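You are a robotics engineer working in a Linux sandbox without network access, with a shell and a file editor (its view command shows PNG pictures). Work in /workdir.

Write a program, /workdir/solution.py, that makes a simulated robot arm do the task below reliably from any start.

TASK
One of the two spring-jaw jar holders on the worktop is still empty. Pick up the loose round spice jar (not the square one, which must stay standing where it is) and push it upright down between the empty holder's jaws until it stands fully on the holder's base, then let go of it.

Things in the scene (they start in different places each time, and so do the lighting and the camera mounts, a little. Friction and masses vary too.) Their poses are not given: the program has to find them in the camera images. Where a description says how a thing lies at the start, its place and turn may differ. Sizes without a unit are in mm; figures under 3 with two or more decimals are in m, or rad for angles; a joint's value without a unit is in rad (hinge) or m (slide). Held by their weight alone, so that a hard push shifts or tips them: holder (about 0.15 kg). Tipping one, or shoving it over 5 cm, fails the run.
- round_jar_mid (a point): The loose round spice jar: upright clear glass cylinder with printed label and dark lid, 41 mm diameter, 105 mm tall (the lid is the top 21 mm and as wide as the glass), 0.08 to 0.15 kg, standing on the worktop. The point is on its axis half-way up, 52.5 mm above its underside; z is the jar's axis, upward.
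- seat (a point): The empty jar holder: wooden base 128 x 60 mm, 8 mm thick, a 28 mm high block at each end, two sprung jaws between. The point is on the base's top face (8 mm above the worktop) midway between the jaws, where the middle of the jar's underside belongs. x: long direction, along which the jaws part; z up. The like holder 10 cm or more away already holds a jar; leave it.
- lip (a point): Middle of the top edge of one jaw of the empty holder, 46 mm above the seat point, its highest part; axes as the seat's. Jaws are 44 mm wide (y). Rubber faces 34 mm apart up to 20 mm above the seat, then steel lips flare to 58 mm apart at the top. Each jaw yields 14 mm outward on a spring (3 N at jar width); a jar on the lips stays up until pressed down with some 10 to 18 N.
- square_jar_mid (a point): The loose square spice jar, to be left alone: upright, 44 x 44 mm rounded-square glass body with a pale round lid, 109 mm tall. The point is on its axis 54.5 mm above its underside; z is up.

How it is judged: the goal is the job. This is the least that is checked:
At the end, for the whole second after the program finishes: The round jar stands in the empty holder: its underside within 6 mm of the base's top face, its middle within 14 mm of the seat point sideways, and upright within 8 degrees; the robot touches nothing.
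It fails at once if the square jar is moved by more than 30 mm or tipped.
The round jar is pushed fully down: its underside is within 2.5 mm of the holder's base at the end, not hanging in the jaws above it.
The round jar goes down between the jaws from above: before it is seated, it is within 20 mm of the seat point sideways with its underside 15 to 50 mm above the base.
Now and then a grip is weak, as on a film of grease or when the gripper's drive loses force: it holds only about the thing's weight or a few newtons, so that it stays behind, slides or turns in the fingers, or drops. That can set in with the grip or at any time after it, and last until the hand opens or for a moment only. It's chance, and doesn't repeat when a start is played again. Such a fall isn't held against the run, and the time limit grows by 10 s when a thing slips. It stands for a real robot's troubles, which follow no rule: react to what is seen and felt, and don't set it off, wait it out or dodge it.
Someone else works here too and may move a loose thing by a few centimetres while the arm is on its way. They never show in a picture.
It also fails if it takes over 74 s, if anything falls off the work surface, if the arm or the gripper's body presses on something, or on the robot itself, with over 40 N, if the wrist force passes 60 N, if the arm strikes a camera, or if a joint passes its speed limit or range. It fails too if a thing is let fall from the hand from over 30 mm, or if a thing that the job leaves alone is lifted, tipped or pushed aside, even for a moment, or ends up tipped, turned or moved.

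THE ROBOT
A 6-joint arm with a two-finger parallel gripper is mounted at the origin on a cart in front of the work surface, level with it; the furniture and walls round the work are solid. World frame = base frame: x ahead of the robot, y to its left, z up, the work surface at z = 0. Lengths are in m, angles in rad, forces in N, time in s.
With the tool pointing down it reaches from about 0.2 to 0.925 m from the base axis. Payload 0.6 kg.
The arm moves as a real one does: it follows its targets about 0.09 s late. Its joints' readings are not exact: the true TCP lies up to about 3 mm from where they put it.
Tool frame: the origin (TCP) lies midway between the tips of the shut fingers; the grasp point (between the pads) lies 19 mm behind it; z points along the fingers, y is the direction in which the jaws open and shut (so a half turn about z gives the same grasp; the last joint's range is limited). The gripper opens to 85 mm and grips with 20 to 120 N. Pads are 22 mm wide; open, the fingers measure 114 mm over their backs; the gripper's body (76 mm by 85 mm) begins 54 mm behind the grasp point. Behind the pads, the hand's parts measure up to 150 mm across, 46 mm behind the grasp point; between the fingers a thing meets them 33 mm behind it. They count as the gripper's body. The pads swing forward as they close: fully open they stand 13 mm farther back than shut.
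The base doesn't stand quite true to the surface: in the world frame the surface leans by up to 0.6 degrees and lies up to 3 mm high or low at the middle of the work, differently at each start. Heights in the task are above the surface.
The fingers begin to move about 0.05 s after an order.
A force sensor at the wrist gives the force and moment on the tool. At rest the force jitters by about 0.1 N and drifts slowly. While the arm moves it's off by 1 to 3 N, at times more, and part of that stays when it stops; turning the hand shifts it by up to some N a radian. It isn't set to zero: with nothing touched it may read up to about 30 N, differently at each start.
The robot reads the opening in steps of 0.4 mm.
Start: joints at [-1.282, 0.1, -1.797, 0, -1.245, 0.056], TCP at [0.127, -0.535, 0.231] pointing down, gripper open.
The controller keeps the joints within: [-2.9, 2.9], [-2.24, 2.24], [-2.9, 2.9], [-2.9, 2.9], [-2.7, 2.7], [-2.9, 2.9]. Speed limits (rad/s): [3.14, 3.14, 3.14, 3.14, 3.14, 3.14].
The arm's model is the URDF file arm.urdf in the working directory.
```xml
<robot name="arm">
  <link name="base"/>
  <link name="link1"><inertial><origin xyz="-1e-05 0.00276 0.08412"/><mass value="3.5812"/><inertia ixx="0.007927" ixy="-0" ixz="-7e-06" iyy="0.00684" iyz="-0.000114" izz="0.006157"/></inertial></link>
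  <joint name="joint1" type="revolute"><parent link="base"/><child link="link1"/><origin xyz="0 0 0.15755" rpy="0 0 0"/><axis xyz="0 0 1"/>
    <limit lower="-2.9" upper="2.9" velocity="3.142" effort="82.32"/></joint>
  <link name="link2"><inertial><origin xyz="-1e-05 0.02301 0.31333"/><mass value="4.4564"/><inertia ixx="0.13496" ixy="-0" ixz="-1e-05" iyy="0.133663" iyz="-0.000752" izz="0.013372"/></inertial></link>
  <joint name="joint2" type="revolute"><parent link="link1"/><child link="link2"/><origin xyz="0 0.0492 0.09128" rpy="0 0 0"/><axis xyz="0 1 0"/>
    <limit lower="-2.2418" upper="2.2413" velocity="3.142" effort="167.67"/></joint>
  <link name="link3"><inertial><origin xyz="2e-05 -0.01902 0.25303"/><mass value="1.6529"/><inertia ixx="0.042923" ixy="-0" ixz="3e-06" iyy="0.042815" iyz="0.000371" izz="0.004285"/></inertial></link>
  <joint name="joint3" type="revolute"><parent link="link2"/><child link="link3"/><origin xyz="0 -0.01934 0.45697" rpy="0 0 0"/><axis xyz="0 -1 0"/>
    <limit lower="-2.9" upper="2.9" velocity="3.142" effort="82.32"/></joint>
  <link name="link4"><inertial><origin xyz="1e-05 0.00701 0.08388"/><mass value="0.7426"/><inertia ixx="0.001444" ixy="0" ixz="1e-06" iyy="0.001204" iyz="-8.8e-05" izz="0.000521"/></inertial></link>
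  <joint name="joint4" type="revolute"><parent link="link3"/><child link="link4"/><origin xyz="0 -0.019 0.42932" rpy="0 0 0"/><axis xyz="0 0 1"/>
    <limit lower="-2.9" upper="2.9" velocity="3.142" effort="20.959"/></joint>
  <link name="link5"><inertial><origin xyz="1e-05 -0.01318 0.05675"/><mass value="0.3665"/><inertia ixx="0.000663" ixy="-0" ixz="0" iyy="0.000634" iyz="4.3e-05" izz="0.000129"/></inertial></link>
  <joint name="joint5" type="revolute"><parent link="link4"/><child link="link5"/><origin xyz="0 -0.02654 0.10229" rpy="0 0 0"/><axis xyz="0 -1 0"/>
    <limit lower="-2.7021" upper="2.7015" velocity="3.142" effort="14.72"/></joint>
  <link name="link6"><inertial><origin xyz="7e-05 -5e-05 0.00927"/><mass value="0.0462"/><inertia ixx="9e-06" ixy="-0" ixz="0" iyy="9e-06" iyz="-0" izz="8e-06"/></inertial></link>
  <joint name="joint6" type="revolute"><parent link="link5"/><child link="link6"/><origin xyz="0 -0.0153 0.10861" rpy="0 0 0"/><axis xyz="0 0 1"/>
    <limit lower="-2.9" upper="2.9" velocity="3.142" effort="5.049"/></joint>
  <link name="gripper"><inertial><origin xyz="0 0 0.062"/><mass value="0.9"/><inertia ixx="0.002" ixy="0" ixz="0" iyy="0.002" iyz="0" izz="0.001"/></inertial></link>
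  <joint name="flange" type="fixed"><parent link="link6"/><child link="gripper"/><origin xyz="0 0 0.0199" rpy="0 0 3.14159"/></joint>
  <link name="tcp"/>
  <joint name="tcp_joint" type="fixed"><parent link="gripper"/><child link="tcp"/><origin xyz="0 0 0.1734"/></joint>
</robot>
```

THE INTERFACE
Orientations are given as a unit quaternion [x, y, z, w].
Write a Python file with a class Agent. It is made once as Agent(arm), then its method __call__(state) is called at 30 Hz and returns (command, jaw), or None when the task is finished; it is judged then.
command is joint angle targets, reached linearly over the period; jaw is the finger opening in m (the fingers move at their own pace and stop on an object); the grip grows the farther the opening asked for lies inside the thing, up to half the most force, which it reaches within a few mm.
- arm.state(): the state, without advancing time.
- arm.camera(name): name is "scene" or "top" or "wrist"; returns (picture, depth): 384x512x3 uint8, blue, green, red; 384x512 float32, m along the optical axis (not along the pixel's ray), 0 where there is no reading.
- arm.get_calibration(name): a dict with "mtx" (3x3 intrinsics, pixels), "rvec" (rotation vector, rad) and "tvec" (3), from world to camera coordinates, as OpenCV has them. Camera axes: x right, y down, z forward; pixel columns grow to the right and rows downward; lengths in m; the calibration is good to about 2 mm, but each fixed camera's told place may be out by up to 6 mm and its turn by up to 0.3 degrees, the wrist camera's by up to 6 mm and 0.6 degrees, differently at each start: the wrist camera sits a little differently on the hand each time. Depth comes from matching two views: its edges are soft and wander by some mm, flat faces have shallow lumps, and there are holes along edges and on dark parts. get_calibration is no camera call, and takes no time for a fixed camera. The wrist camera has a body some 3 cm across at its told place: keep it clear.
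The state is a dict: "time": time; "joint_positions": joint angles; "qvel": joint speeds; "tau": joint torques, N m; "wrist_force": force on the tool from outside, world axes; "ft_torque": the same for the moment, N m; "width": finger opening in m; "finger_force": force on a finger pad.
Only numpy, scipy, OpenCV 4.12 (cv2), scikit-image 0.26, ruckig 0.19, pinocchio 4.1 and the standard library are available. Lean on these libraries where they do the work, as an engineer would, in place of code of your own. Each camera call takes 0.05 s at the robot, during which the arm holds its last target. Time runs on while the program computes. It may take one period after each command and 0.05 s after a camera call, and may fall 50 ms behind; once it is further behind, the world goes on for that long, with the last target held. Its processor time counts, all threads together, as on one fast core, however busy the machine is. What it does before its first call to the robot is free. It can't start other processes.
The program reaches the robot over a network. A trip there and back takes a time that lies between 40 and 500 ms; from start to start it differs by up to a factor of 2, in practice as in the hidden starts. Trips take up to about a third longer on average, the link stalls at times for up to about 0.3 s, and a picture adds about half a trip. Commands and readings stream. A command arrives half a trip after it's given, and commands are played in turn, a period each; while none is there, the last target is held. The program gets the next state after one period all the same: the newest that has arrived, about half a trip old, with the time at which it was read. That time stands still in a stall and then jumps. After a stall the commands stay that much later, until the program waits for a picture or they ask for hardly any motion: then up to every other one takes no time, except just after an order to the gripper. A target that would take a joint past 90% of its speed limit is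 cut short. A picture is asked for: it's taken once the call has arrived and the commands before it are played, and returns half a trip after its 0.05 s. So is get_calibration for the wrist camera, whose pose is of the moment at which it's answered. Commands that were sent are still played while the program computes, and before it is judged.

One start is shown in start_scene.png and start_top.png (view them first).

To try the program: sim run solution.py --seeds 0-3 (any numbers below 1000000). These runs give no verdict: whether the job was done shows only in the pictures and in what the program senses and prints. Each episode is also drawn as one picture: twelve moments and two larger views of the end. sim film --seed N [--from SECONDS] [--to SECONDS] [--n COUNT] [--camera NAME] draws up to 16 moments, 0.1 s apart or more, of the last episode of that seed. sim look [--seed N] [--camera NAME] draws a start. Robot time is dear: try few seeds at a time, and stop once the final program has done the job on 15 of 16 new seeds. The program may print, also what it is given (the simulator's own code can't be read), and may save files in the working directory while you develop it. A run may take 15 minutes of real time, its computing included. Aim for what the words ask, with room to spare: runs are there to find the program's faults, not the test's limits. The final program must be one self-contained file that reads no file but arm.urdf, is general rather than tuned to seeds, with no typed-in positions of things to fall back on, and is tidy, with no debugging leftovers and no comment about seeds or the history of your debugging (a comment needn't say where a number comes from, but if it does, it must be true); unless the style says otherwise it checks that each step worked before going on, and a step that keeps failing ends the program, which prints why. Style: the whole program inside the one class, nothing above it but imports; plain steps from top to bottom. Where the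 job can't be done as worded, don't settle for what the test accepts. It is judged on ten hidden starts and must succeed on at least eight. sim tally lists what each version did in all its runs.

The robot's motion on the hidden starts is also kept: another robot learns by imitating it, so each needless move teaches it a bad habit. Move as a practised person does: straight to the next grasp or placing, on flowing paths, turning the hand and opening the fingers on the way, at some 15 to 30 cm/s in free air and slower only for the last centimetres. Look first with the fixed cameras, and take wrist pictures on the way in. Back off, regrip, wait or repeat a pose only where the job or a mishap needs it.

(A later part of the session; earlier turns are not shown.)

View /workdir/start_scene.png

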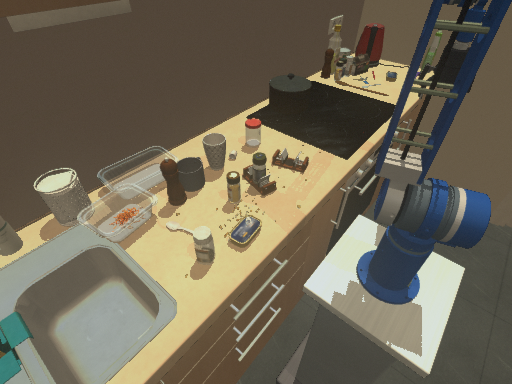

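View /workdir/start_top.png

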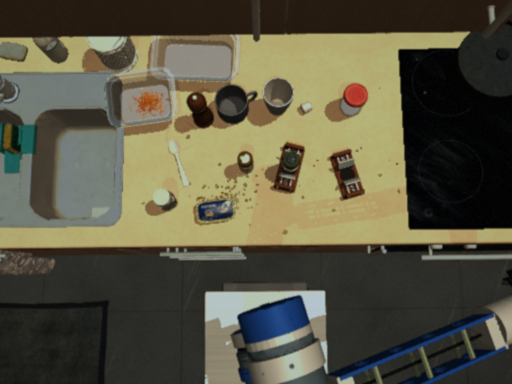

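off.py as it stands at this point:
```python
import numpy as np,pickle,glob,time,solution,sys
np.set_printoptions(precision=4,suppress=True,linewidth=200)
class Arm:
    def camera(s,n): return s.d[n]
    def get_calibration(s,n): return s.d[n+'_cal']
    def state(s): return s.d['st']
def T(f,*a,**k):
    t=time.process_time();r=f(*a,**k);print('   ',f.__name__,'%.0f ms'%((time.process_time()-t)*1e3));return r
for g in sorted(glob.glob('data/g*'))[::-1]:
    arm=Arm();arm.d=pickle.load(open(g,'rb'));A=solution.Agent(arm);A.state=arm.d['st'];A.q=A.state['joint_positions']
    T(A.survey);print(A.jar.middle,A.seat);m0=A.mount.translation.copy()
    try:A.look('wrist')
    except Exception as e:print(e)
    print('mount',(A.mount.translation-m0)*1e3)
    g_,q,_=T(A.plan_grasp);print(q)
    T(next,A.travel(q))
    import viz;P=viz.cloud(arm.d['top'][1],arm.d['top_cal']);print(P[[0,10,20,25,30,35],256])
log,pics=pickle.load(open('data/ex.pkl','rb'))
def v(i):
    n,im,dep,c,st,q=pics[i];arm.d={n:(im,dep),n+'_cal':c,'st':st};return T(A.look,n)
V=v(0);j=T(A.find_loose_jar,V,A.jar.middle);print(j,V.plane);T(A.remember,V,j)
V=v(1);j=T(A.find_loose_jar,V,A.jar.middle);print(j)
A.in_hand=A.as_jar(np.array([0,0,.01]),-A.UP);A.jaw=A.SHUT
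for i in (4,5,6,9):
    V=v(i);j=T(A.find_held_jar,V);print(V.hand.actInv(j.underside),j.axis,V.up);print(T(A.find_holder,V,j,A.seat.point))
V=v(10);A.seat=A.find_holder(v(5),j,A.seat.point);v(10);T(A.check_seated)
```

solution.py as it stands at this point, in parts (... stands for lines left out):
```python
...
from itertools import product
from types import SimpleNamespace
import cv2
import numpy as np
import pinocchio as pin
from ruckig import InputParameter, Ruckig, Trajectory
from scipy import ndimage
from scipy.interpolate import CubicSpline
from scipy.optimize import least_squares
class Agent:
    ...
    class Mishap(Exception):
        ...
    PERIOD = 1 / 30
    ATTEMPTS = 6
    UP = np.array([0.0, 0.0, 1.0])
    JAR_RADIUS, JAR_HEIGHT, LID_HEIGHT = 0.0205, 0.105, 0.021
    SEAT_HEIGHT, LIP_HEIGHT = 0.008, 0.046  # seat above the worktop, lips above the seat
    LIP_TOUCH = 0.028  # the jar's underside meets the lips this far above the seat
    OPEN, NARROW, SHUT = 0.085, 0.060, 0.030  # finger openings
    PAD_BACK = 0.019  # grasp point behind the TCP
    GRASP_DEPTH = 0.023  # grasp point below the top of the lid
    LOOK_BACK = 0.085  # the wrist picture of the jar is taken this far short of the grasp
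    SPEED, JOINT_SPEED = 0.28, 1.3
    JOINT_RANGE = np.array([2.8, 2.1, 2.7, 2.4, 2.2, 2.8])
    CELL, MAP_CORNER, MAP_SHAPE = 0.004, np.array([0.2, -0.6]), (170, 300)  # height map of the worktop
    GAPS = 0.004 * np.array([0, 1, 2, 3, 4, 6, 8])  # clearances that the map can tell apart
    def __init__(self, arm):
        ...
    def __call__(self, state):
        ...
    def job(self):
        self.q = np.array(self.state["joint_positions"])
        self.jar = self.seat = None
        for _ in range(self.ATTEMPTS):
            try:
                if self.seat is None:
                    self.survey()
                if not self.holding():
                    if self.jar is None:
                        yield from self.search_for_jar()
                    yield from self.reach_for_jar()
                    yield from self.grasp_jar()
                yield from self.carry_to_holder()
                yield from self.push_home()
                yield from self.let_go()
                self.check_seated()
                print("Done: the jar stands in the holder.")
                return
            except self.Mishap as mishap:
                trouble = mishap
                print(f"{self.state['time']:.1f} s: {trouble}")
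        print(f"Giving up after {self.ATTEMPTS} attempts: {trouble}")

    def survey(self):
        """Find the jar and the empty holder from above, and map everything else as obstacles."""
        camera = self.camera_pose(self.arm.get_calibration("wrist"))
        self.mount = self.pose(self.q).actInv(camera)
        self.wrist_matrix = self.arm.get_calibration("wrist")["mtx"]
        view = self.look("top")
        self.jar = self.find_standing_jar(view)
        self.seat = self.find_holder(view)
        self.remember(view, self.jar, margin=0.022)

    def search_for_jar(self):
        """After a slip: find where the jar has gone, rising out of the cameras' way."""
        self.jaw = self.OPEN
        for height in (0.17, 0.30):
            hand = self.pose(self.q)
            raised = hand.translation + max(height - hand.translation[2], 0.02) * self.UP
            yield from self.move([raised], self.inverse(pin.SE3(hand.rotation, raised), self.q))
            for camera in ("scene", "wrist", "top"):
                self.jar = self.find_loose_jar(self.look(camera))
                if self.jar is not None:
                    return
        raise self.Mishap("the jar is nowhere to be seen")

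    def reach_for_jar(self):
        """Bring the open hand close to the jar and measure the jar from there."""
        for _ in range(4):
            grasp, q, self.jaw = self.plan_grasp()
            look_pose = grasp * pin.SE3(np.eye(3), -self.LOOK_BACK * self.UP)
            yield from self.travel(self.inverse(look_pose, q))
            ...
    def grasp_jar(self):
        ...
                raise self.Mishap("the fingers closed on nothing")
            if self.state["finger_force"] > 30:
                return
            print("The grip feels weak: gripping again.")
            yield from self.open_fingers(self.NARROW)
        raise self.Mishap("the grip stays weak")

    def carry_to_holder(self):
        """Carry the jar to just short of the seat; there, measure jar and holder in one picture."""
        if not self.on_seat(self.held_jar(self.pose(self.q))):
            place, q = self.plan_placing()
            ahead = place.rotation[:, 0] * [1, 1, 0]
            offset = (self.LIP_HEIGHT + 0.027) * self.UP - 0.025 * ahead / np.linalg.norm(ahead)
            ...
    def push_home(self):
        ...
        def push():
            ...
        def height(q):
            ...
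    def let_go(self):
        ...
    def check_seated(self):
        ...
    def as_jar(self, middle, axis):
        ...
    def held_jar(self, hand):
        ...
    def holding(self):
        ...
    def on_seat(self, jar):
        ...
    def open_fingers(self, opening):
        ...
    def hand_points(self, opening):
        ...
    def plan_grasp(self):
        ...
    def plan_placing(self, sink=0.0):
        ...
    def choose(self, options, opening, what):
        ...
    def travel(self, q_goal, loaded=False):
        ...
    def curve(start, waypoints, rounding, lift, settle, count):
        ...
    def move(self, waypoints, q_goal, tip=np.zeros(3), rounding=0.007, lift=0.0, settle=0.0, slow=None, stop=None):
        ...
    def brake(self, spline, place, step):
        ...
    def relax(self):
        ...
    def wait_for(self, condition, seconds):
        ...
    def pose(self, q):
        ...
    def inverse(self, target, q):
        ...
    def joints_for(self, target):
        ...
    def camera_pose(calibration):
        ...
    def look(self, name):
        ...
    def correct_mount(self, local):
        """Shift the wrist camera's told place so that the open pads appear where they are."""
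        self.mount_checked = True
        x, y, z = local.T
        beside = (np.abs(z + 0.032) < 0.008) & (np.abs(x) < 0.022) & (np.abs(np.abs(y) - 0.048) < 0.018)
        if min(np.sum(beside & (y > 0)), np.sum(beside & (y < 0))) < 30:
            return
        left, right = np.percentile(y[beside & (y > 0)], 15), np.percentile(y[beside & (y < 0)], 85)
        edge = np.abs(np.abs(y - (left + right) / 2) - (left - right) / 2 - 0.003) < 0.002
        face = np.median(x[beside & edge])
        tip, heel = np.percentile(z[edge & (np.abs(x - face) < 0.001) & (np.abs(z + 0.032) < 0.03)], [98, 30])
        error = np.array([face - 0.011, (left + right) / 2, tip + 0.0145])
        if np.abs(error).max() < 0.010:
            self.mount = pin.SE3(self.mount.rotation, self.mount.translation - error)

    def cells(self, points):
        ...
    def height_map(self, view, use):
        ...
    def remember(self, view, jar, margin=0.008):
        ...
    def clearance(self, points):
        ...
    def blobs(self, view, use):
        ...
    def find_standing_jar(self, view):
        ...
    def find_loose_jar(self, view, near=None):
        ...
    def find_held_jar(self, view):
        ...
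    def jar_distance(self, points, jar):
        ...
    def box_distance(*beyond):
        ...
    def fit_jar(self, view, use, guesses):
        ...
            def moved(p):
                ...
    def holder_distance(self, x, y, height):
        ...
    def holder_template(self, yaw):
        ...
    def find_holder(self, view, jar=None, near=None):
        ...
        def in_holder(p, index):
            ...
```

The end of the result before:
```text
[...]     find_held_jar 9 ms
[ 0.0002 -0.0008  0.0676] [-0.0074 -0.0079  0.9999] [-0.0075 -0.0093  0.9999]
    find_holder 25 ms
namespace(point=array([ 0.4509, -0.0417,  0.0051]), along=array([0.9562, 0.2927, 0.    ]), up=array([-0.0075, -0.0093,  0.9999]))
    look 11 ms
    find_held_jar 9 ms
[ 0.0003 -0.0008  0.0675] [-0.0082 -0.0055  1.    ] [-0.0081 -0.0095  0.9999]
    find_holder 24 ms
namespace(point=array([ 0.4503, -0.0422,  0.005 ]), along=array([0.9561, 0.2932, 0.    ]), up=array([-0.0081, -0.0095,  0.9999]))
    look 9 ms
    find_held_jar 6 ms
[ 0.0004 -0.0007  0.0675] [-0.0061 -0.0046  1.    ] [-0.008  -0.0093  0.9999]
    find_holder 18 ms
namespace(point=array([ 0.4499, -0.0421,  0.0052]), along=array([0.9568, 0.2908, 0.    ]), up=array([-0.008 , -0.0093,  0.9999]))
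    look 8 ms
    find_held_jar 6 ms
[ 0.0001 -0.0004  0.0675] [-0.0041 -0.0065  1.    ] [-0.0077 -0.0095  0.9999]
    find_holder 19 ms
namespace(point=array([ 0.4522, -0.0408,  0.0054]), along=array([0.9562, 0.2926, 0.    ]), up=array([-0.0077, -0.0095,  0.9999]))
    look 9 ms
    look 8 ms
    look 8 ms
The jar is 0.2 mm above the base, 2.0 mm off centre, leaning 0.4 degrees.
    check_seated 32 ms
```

```bash
cd /workdir; python3 - <<'E'
s=open('solution.py').read()
def rep(a,b):
    global s
    assert s.count(a)==1,a
    s=s.replace(a,b)
rep('''        camera = self.camera_pose(self.arm.get_calibration("wrist"))
        self.mount = self.pose(self.q).actInv(camera)
        self.wrist_matrix = self.arm.get_calibration("wrist")["mtx"]
''','''        calibration = self.arm.get_calibration("wrist")
        self.mount = self.pose(self.q).actInv(self.camera_pose(calibration))
        self.wrist_matrix = calibration["mtx"]
''')
rep('''        tip, heel = np.percentile(z[edge & (np.abs(x - face) < 0.001) & (np.abs(z + 0.032) < 0.03)], [98, 30])
        error = np.array([face - 0.011, (left + right) / 2, tip + 0.0145])
''','''        heel = z[edge & (np.abs(x - face + 0.004) < 0.002) & (np.abs(z + 0.050) < 0.010)]
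        error = np.array([face - 0.011, (left + right) / 2, np.median(heel) + 0.0505 if len(heel) > 3 else 0])
''')
rep('''        """After a slip: find where the jar has gone, rising out of the cameras' way."""
        self.jaw = self.OPEN
        for height in (0.17, 0.30):
            hand = self.pose(self.q)
            raised = hand.translation + max(height - hand.translation[2], 0.02) * self.UP
            yield from self.move([raised], self.inverse(pin.SE3(hand.rotation, raised), self.q))
''','''        """After a slip: rise and look where the jar has gone; if the arm hides it, swing aside."""
        self.jaw = self.OPEN
        for swing in (0.0, -0.45):
            hand = self.pose(self.q)
            hand.translation[2] = max(0.18, hand.translation[2] + 0.01)
            aside = pin.SE3(pin.exp3(swing * self.UP), np.zeros(3)) * hand
            yield from self.move([aside.translation], self.inverse(aside, self.q))
''')
open('solution.py','w').write(s)
E
OMP_NUM_THREADS=1 python3 off.py | grep -E "mount|jar is"
cat > devtail.py <<'E'

import pickle, os
Base=Agent
class Agent(Base):
    FAULT=__FAULT__
    def __init__(s,arm):
        super().__init__(arm); s.log=[]; s.pics=[]; s.tag=None; s.phase=''; s.fault_done=False; s.k=0
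        o=s
        class W:
            def camera(w,n):
                r=arm.camera(n); o.pics.append((n,*r,None if n=='wrist' else arm.get_calibration(n),arm.state(),o.phase))
                if o.tag is None: o.tag=int(r[0].sum())%1000000; print('tag',o.tag)
                return r
            def state(w): return arm.state()
            def get_calibration(w,n):
                c=arm.get_calibration(n)
                if n=='wrist': o.wcal=c
                return c
        s.arm=W()
        np.set_printoptions(precision=1,suppress=True,linewidth=200)
        for n in 'search_for_jar reach_for_jar grasp_jar carry_to_holder push_home let_go'.split(): s.wrap(n)
    def wrap(s,n):
        f=getattr(s,n)
        def g():
            s.phase=n; s.k=0; t=s.state['time']; j0=s.jar; h0=s.seat
            yield from f()
            x=''
            if n in('search_for_jar','reach_for_jar'): x=f'jar {s.jar.middle*1e3} ax {s.jar.axis*100} moved {(s.jar.middle-j0.middle)*1e3 if j0 else None} mount {(s.mount.translation-[.072,.0078,-.143])*1e3}'
            if n=='carry_to_holder': x=f'seat {s.seat.point*1e3} moved {(s.seat.point-h0.point)*1e3} hand {s.in_hand.underside*1e3} {s.in_hand.axis*100}'; s.f0=s.state['wrist_force']
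            if n=='push_home': x=f"h {(s.pose(s.state['joint_positions']).act(s.in_hand.underside)-s.seat.point)*1e3} F {s.state['wrist_force']-s.f0} ff {s.state['finger_force']:.0f}"
            print(f"{n[:6]} {t:.1f}-{s.state['time']:.1f} {x}")
        setattr(s,n,g)
    def __call__(s,st):
        try: r=super().__call__(st)
        except Exception:
            import traceback; print(traceback.format_exc()); r=None
        s.k+=1
        if r is None:
            pickle.dump((s.log,s.pics,s.wcal),open(f'data/r{s.tag}.pkl','wb')); return None
        q,j=r
        if s.FAULT and not s.fault_done and s.phase==s.FAULT[0] and s.k>=s.FAULT[1]:
            j=s.FAULT[3]
            if s.k>=s.FAULT[1]+s.FAULT[2]: s.fault_done=True
        s.log.append((st,q.copy(),j,s.phase))
        return q,j
E
cat > mk.sh <<'E'
#!/bin/bash
(cat solution.py; sed "s/__FAULT__/${1:-None}/" devtail.py) > dev.py
E
chmod +x mk.sh; ./mk.sh; sim run dev.py --seeds 0-3
```

```text
mount [2.5458 5.1464 1.4337]
mount [ 3.0277 -0.8681  2.5653]
The jar is 0.2 mm above the base, 2.0 mm off centre, leaning 0.4 degrees.
seed 0: ran (15.01 s, 0.08 s of it while the program computed)
  peaks (forces smoothed over 0.04 s; joint_speed as a share of its limit): {'wrist_N': 20.05, 'joint_speed': 0.23}
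  printed:
    tag 569284
    reach_ 0.6-4.9 jar [438.9 149.8  56.7] ax [  0.8  -0.3 100. ] moved [-3.1  0.7  4.2] mount [ 3.  -0.9  2.7]
    grasp_ 4.9-6.9 
    carry_ 6.9-9.1 seat [448.2 -42.2  10.8] moved [-4.4 -0.4 -2.4] hand [-0.1  0.5 63.5] [  -0.3   -0.5 -100. ]
    push_h 9.1-11.8 h [ 0.4 -0.1  0.3] F [-1.6 -0.1 14.3] ff 62
    let_go 11.8-13.1 
    The jar is 0.3 mm above the base, 0.5 mm off centre, leaning 0.2 degrees.
    Done: the jar stands in the holder.
seed 1: ran (19.32 s, 0.11 s of it while the program computed)
  peaks (forces smoothed over 0.04 s; joint_speed as a share of its limit): {'wrist_N': 18.76, 'joint_speed': 0.26}
  printed:
    tag 273163
    reach_ 1.0-5.7 jar [435.1 210.4  52.7] ax [  1.1   0.1 100. ] moved [ 4.  -4.9  0.2] mount [2.6 5.1 1.3]
    grasp_ 5.7-8.0 
    carry_ 8.0-12.2 seat [ 424.4 -311.     9.3] moved [ 3.2 -5.3  4.4] hand [-0.1 -0.1 63.1] [  -0.2   -0.3 -100. ]
    push_h 12.2-15.5 h [ 0.4 -0.5 -0.2] F [-1.9  1.5 16.2] ff 63
    let_go 15.5-17.0 
    The jar is -0.7 mm above the base, 0.6 mm off centre, leaning 0.6 degrees.
    Done: the jar stands in the holder.
seed 2: ran (15.93 s, 0.1 s of it while the program computed)
  peaks (forces smoothed over 0.04 s; joint_speed as a share of its limit): {'wrist_N': 18.11, 'joint_speed': 0.23}; upsets: ['round_jar was moved 19 mm at 3.8 s']
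  printed:
    tag 112458
    reach_ 0.6-4.7 jar [428.9  98.2  53.4] ax [ -0.7  -0.9 100. ] moved [13.7 -8.7  0.9] mount [ 4.3  0.4 -0.1]
    grasp_ 4.7-6.7 
    carry_ 6.7-9.6 seat [ 467.4 -256.5    6.8] moved [-4.6  0.1 -2. ] hand [ 0.   0.5 63.6] [  -0.8   -0.7 -100. ]
    push_h 9.6-12.6 h [ 0.7 -0.5 -0.2] F [-2.1  0.5 15.8] ff 63
    let_go 12.6-14.0 
    The jar is 0.1 mm above the base, 0.5 mm off centre, leaning 0.3 degrees.
    Done: the jar stands in the holder.
seed 3: ran (17.67 s, 0.1 s of it while the program computed)
  peaks (forces smoothed over 0.04 s; joint_speed as a share of its limit): {'wrist_N': 20.85, 'joint_speed': 0.25}; upsets: ['round_jar was moved 25 mm at 4.1 s']
  printed:
    tag 74510
    reach_ 0.8-5.5 jar [374.2 263.1  51.5] ax [ -0.5  -0.2 100. ] moved [-13.7  27.1  -1. ] mount [-0.4  0.9  3. ]
    grasp_ 5.5-7.6 
    carry_ 7.6-10.9 seat [ 451.2 -109.4    6.2] moved [-2.   7.5  1.1] hand [ 0.1  0.3 63.6] [  -0.5   -0.1 -100. ]
    push_h 10.9-14.0 h [ 0.7 -0.3  0.3] F [-2.5  0.2 15.7] ff 62
    let_go 14.0-15.6 
    The jar is 0.3 mm above the base, 0.6 mm off centre, leaning 0.6 degrees.
    Done: the jar stands in the holder.
seed 0 drawn, picture: /workdir/pics/film_7_0.png
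seed 1 drawn, picture: /workdir/pics/film_7_1.png
seed 2 drawn, picture: /workdir/pics/film_7_2.png
seed 3 drawn, picture: /workdir/pics/film_7_3.png
4 run
```

View /workdir/pics/film_7_1.png

```bash
cd /workdir; cat > tr.py <<'E'
import numpy as np,pickle,sys,solution
np.set_printoptions(precision=1,suppress=True,linewidth=200)
A=solution.Agent(None)
log,pics,_=pickle.load(open(f'data/r{sys.argv[1]}.pkl','rb'));F0=log[0][0]['wrist_force']
a,b,n=[float(x) for x in sys.argv[2:5]]
for i,(st,q,j,ph) in enumerate(log):
    if i%n==0 and a<=st['time']<=b:
        c=A.pose(q).translation;v=np.linalg.norm(c-A.pose(log[max(i-1,0)][1]).translation)*30
        print(ph[:5],'%.2f'%st['time'],'cmd',c*1e3,'v %.2f'%v,'meas',A.pose(st['joint_positions']).translation*1e3,'F',st['wrist_force']-F0,'w %.0f/%.0f ff %.0f'%(st['width']*1e3,j*1e3,st['finger_force']))
E
python3 tr.py 273163 0 30 5
```

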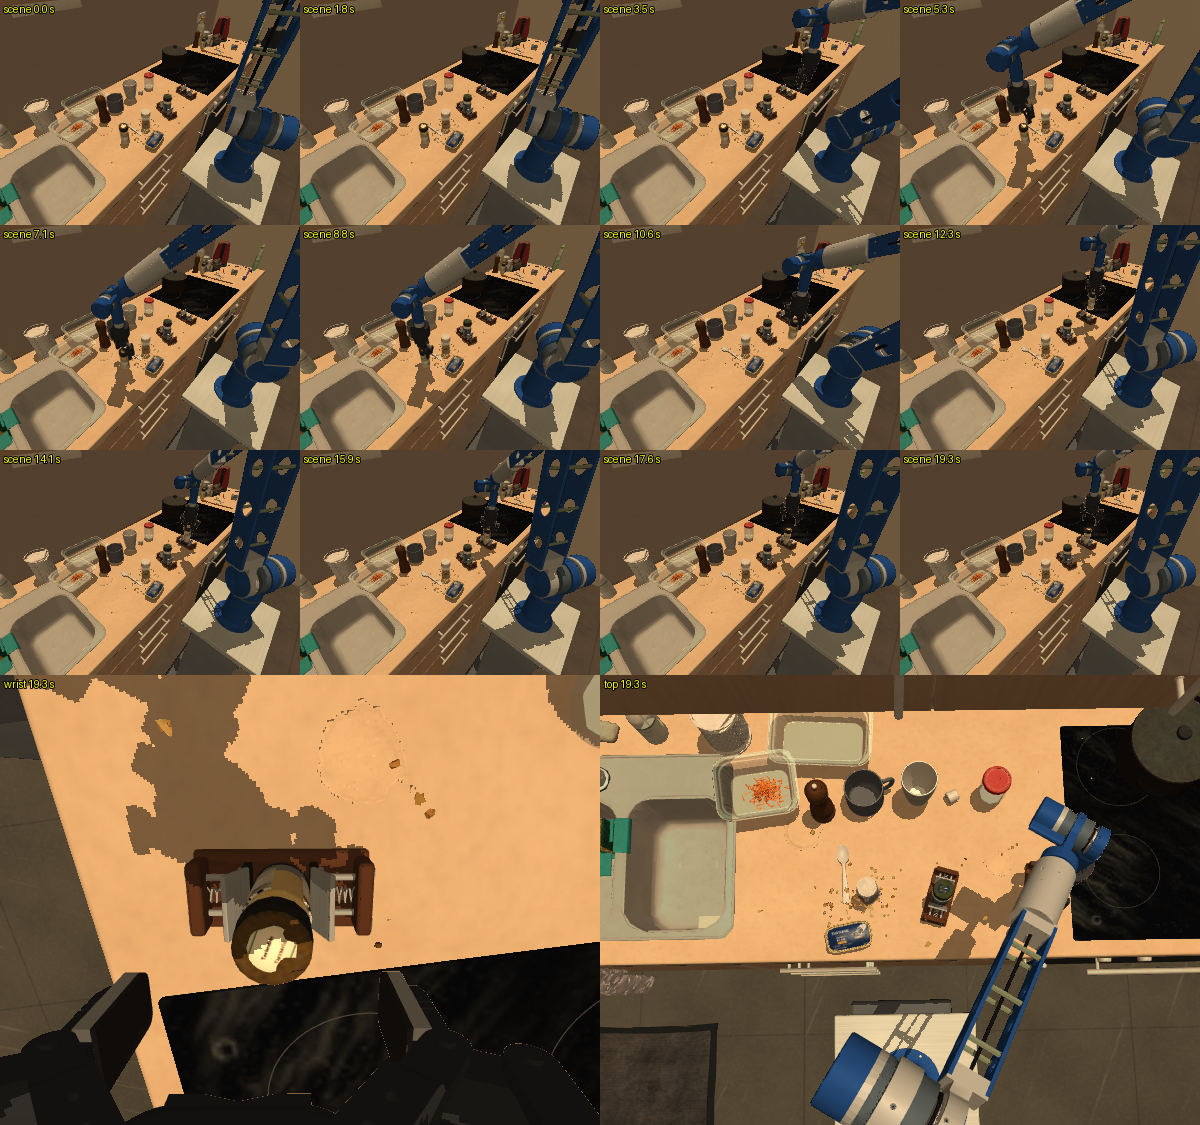

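```text
reach 0.00 cmd [ 126.9 -535.1  231. ] v 0.00 meas [ 126.9 -535.1  231. ] F [0. 0. 0.] w 86/85 ff 0
reach 1.27 cmd [ 128.8 -530.4  230.5] v 0.07 meas [ 126.9 -535.1  231. ] F [-0.  -0.   0.1] w 86/85 ff 0
reach 1.44 cmd [ 137.7 -508.6  228.1] v 0.19 meas [ 126.9 -535.1  231. ] F [-0.1  0.   0.1] w 86/85 ff 0
reach 1.56 cmd [ 152.7 -471.4  224. ] v 0.26 meas [ 126.9 -535.1  231. ] F [-0.3 -0.1  0.1] w 86/85 ff 0
reach 1.77 cmd [ 169.1 -431.1  219.5] v 0.26 meas [ 127.4 -534.   230.8] F [-0.5  0.  -0. ] w 85/85 ff 0
reach 1.94 cmd [ 185.5 -390.7  215. ] v 0.26 meas [ 132.2 -521.8  229.2] F [ 1.5  0.7 -0.5] w 85/85 ff 0
reach 2.11 cmd [ 201.6 -350.9  210.6] v 0.26 meas [ 144.1 -492.3  226.1] F [-1.   0.5 -0.4] w 85/85 ff 0
reach 2.25 cmd [ 217.4 -312.   206.3] v 0.25 meas [ 157.7 -458.7  222.6] F [ 2.3  0.8 -1. ] w 85/85 ff 0
reach 2.40 cmd [ 232.8 -273.9  202.1] v 0.25 meas [ 172.5 -422.1  218.7] F [ 0.8 -1.1  2.1] w 85/85 ff 0
reach 2.60 cmd [ 247.9 -236.7  198. ] v 0.24 meas [ 192.1 -373.9  213.4] F [-0.5  1.6  0.9] w 85/85 ff 0
reach 2.75 cmd [ 262.7 -200.2  194. ] v 0.24 meas [ 206.6 -338.6  209.4] F [ 0.2 -0.   2.4] w 85/85 ff 0
reach 2.93 cmd [ 277.3 -164.2  190. ] v 0.23 meas [ 223.7 -296.1  204.7] F [-0.5  0.9  1.6] w 85/85 ff 0
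reach 3.11 cmd [ 291.8 -128.5  186. ] v 0.23 meas [ 239.3 -257.3  200.4] F [ 1.4  0.1 -0.6] w 85/85 ff 0
reach 3.23 cmd [306.3 -92.8 182.1] v 0.23 meas [ 248.9 -234.2  197.9] F [ 2.3  1.5 -1.6] w 85/85 ff 0
reach 3.43 cmd [320.9 -56.6 178.1] v 0.24 meas [ 267.1 -188.9  192.8] F [1.4 1.1 1.2] w 85/85 ff 0
reach 3.61 cmd [335.8 -19.9 174. ] v 0.24 meas [ 282.2 -151.2  188.7] F [ 0.6  2.  -2.5] w 85/85 ff 0
reach 3.76 cmd [351.   17.7 169.9] v 0.25 meas [ 295.2 -119.1  185.3] F [ 1.8  2.4 -0.9] w 85/85 ff 0
reach 3.94 cmd [366.6  56.1 165.6] v 0.25 meas [310.8 -79.7 180.9] F [-2.   1.4 -4.1] w 85/85 ff 0
reach 4.11 cmd [382.6  95.5 161.3] v 0.26 meas [325.1 -43.4 176.6] F [ 0.4  2.7 -0.2] w 85/85 ff 0
reach 4.28 cmd [398.8 135.6 156.8] v 0.26 meas [340.1  -6.5 172.6] F [ 1.3  2.8 -0.1] w 85/85 ff 0
reach 4.41 cmd [414.9 175.3 152.4] v 0.25 meas [352.3  23.6 169.3] F [-1.4  3.   2.4] w 85/85 ff 0
reach 4.60 cmd [426.8 204.5 149.2] v 0.14 meas [370.3  67.9 164.5] F [1.2 3.2 1.3] w 85/85 ff 0
reach 4.78 cmd [430.9 214.7 148.1] v 0.02 meas [385.4 105.5 160.3] F [-0.6  1.5  0.3] w 85/85 ff 0
reach 4.92 cmd [431.1 215.3 148. ] v 0.00 meas [400.2 141.6 156.5] F [-1.7  2.8 -1.2] w 85/85 ff 0
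grasp 5.84 cmd [431.6 214.8 145.1] v 0.04 meas [431.  215.2 148.2] F [-1.   2.3  0.2] w 85/85 ff 0
grasp 6.00 cmd [434.2 212.1 127.9] v 0.14 meas [431.  215.3 148. ] F [-1.8  2.2  0.3] w 85/85 ff 0
grasp 6.17 cmd [435.6 210.4 102.3] v 0.15 meas [431.1 215.3 148. ] F [-1.5  2.3  0.1] w 85/85 ff 0
grasp 6.34 cmd [435.4 210.4  83.5] v 0.09 meas [431.5 215.4 147.6] F [-2.1  2.7  0. ] w 85/85 ff 0
grasp 6.52 cmd [435.3 210.4  72. ] v 0.05 meas [433.8 214.  137.9] F [-1.4  2.1  0.8] w 85/85 ff 0
grasp 6.66 cmd [435.2 210.4  65.3] v 0.03 meas [435.6 211.1 117.6] F [-1.4  1.7 -1.4] w 85/85 ff 0
grasp 6.83 cmd [435.2 210.4  63.2] v 0.00 meas [435.7 210.2  96.2] F [-1.5  3.2 -2.1] w 85/85 ff 0
grasp 7.00 cmd [435.2 210.4  63.2] v 0.00 meas [435.1 209.9  79.4] F [-1.4  2.4 -0.2] w 85/85 ff 0
grasp 7.17 cmd [435.2 210.4  63.2] v 0.00 meas [435.4 210.1  69.8] F [-1.6  3.3 -0.3] w 85/30 ff 0
grasp 7.33 cmd [435.2 210.4  63.2] v 0.00 meas [435.4 210.1  64.7] F [-1.4  2.2  0.1] w 85/30 ff 0
grasp 7.50 cmd [435.2 210.4  63.2] v 0.00 meas [435.4 210.3  63.4] F [-1.4  2.7  0.4] w 85/30 ff 0
grasp 7.67 cmd [435.2 210.4  63.2] v 0.00 meas [435.3 210.4  63.4] F [-1.3  2.5  0.1] w 78/30 ff 0
grasp 7.84 cmd [435.2 210.4  63.2] v 0.00 meas [435.3 210.4  63.4] F [-1.3  2.7  0.2] w 55/30 ff 0
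carry 7.99 cmd [435.2 210.4  63.4] v 0.00 meas [435.7 210.7  63.6] F [-1.   3.1  4.1] w 39/30 ff 62
carry 8.14 cmd [435.2 210.4  71.2] v 0.09 meas [435.7 210.7  63.6] F [-0.7  2.8  2.4] w 39/30 ff 62
carry 8.35 cmd [435.2 210.4  98.6] v 0.21 meas [435.7 210.7  63.6] F [-0.5  2.9  3.3] w 39/30 ff 62
carry 8.52 cmd [428.5 203.7 136.8] v 0.25 meas [435.7 210.7  63.6] F [-0.7  3.   4.3] w 39/30 ff 62
carry 8.61 cmd [399.2 174.  141. ] v 0.26 meas [435.5 210.7  63.6] F [-0.1  3.4  2.2] w 39/30 ff 62
carry 8.85 cmd [370.  143.3 141. ] v 0.25 meas [432.8 209.2  81.9] F [-0.7  1.5 -2.1] w 39/30 ff 62
carry 8.99 cmd [342.2 111.5 141. ] v 0.25 meas [433.9 209.9 109.1] F [-0.9  2.2 -2.6] w 39/30 ff 62
carry 9.18 cmd [316.5  78.  141. ] v 0.25 meas [423.6 199.3 139.2] F [0.2 4.1 0.5] w 39/30 ff 62
carry 9.34 cmd [294.1  42.3 141. ] v 0.25 meas [394.3 170.3 141.1] F [-2.1  1.6 -1.6] w 39/30 ff 62
carry 9.49 cmd [277.7   6.  141. ] v 0.23 meas [367.8 142.3 140.9] F [-1.8  3.5 -3. ] w 39/30 ff 62
carry 9.67 cmd [268.2 -30.1 141. ] v 0.22 meas [338.8 108.9 140.9] F [-0.4  2.1 -1.5] w 39/30 ff 62
carry 9.85 cmd [265.7 -66.6 141. ] v 0.22 meas [311.1  71.7 141. ] F [-1.1  2.3 -0.3] w 39/30 ff 62
carry 10.01 cmd [ 270.6 -104.   141. ] v 0.23 meas [290.8  37.6 141. ] F [-1.   3.  -1.1] w 39/30 ff 62
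carry 10.18 cmd [ 283.  -142.5  141. ] v 0.25 meas [275.7   1.5 141. ] F [-1.3  3.7 -0.3] w 39/30 ff 62
carry 10.32 cmd [ 301.5 -180.1  141. ] v 0.25 meas [268.3 -29.2 141.1] F [ 0.2  1.1 -1.3] w 39/30 ff 62
carry 10.49 cmd [ 324.  -215.3  141. ] v 0.25 meas [265.2 -67.4 140.8] F [-0.1  1.8 -2.1] w 39/30 ff 62
carry 10.68 cmd [ 349. -249.  141.] v 0.25 meas [ 272.  -110.5  140.9] F [-2.3  1.2 -0.8] w 39/30 ff 62
carry 10.85 cmd [ 375.8 -281.8  141. ] v 0.25 meas [ 285.8 -148.9  141. ] F [-3.   4.4 -0. ] w 39/30 ff 62
carry 11.01 cmd [ 401. -311.  141.] v 0.20 meas [ 304.2 -184.2  141. ] F [-2.3  2.1 -1.5] w 39/30 ff 62
carry 11.16 cmd [ 415.3 -327.3  141. ] v 0.08 meas [ 324.7 -215.7  141. ] F [-1.2  2.2 -2.6] w 39/30 ff 62
carry 11.35 cmd [ 418.1 -330.5  141. ] v 0.00 meas [ 353.9 -254.2  141. ] F [-0.6  4.7 -1.3] w 39/30 ff 62
push_ 12.27 cmd [ 418.1 -330.3  140.9] v 0.00 meas [ 417.9 -330.   141.2] F [-1.1  2.7 -1.7] w 39/30 ff 62
push_ 12.41 cmd [ 419.9 -325.4  138.4] v 0.06 meas [ 418.  -330.3  141.2] F [-1.4  2.5 -1.1] w 39/30 ff 62
push_ 12.54 cmd [ 424.8 -311.8  129.4] v 0.12 meas [ 418.  -330.4  141.1] F [-1.3  2.6 -1.3] w 39/30 ff 62
push_ 12.74 cmd [ 425.7 -308.9  113.7] v 0.08 meas [ 418.  -330.4  141. ] F [-1.3  2.5 -1. ] w 39/30 ff 62
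push_ 12.88 cmd [ 425.6 -309.   103.3] v 0.05 meas [ 418.1 -330.5  140.9] F [-1.2  2.4 -1.2] w 39/30 ff 62
push_ 13.10 cmd [ 425.6 -309.2   97. ] v 0.03 meas [ 421.6 -321.9  135.8] F [-1.8  3.2 -0.9] w 39/30 ff 62
push_ 13.27 cmd [ 425.5 -309.2   93.1] v 0.02 meas [ 425.7 -309.7  123.8] F [ 0.2  4.5 -1.2] w 39/30 ff 62
push_ 13.41 cmd [ 425.5 -309.3   89.8] v 0.02 meas [ 425.8 -308.2  111.2] F [-1.5  2.  -2.2] w 39/30 ff 62
push_ 13.59 cmd [ 425.5 -309.4   86.5] v 0.02 meas [ 425.9 -308.6  101.2] F [-1.4  2.  -1.7] w 39/30 ff 62
push_ 13.75 cmd [ 425.4 -309.4   83.1] v 0.02 meas [ 426.1 -309.3   96.5] F [-0.8  2.7  1.5] w 39/30 ff 62
push_ 13.93 cmd [ 425.4 -309.5   79.8] v 0.02 meas [ 426.  -309.6   92.8] F [-1.6  3.   1.9] w 39/30 ff 62
push_ 14.07 cmd [ 425.4 -309.6   76.5] v 0.02 meas [ 425.7 -309.6   89.8] F [-1.6  2.2  1.6] w 39/30 ff 62
push_ 14.23 cmd [ 425.3 -309.6   73.4] v 0.02 meas [ 425.6 -309.5   86.3] F [-1.2  2.6  2.6] w 39/30 ff 62
push_ 14.43 cmd [ 425.3 -309.7   71.7] v 0.01 meas [ 425.5 -309.5   82.2] F [-1.3  3.   1.7] w 39/30 ff 62
push_ 14.60 cmd [ 425.3 -309.7   71.4] v 0.00 meas [ 425.5 -309.5   78.8] F [-0.8  3.1  1.7] w 39/30 ff 62
push_ 14.76 cmd [ 425.3 -309.7   71.4] v 0.00 meas [ 425.4 -309.6   75.6] F [-0.7  3.1  1.9] w 39/30 ff 62
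push_ 14.93 cmd [ 425.3 -309.7   70.4] v 0.01 meas [ 425.3 -309.6   72.7] F [-1.4  2.9  2. ] w 39/30 ff 62
push_ 15.07 cmd [ 425.3 -309.7   69.3] v 0.00 meas [ 425.4 -309.8   72.3] F [-2.2  3.4  8.3] w 39/30 ff 63
push_ 15.19 cmd [ 425.3 -309.7   69.3] v 0.00 meas [ 425.4 -309.9   72.3] F [-2.3  3.3  8.2] w 39/30 ff 63
push_ 15.36 cmd [ 425.3 -309.7   69.3] v 0.00 meas [ 425.4 -309.9   72.3] F [-2.2  3.5  8.3] w 39/30 ff 63
let_g 15.53 cmd [ 425.3 -309.7   69.3] v 0.00 meas [ 425.7 -310.1   72.2] F [-3.4  4.3 15.4] w 39/85 ff 64
let_g 15.76 cmd [ 425.3 -309.7   69.3] v 0.00 meas [ 426.1 -310.4   72.2] F [-4.1  5.  18.3] w 39/85 ff 64
let_g 15.93 cmd [ 425.3 -309.7   69.3] v 0.00 meas [ 426.1 -310.4   72.2] F [-4.2  5.  18.4] w 39/85 ff 64
let_g 16.10 cmd [ 425.3 -309.7   69.3] v 0.00 meas [ 425.8 -310.1   70.1] F [-1.7  2.1 -0.5] w 50/85 ff 0
let_g 16.24 cmd [ 425.4 -309.6   74.4] v 0.06 meas [ 424.7 -309.5   68.5] F [-1.4  2.8  0.2] w 71/85 ff 0
let_g 16.42 cmd [ 425.6 -309.1   96.2] v 0.16 meas [ 424.7 -309.5   68.4] F [-1.1  2.7 -0.1] w 85/85 ff 0
let_g 16.55 cmd [ 426.  -308.5  124.5] v 0.16 meas [ 424.7 -309.5   68.4] F [-1.5  2.8 -0. ] w 85/85 ff 0
let_g 16.76 cmd [ 426.2 -308.2  141.8] v 0.06 meas [ 424.1 -309.    68.8] F [-1.4  2.6 -0.3] w 85/85 ff 0
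let_g 16.92 cmd [ 426.2 -308.1  144.2] v 0.00 meas [ 423.8 -308.8   80.9] F [-0.   2.4  0. ] w 85/85 ff 0
```

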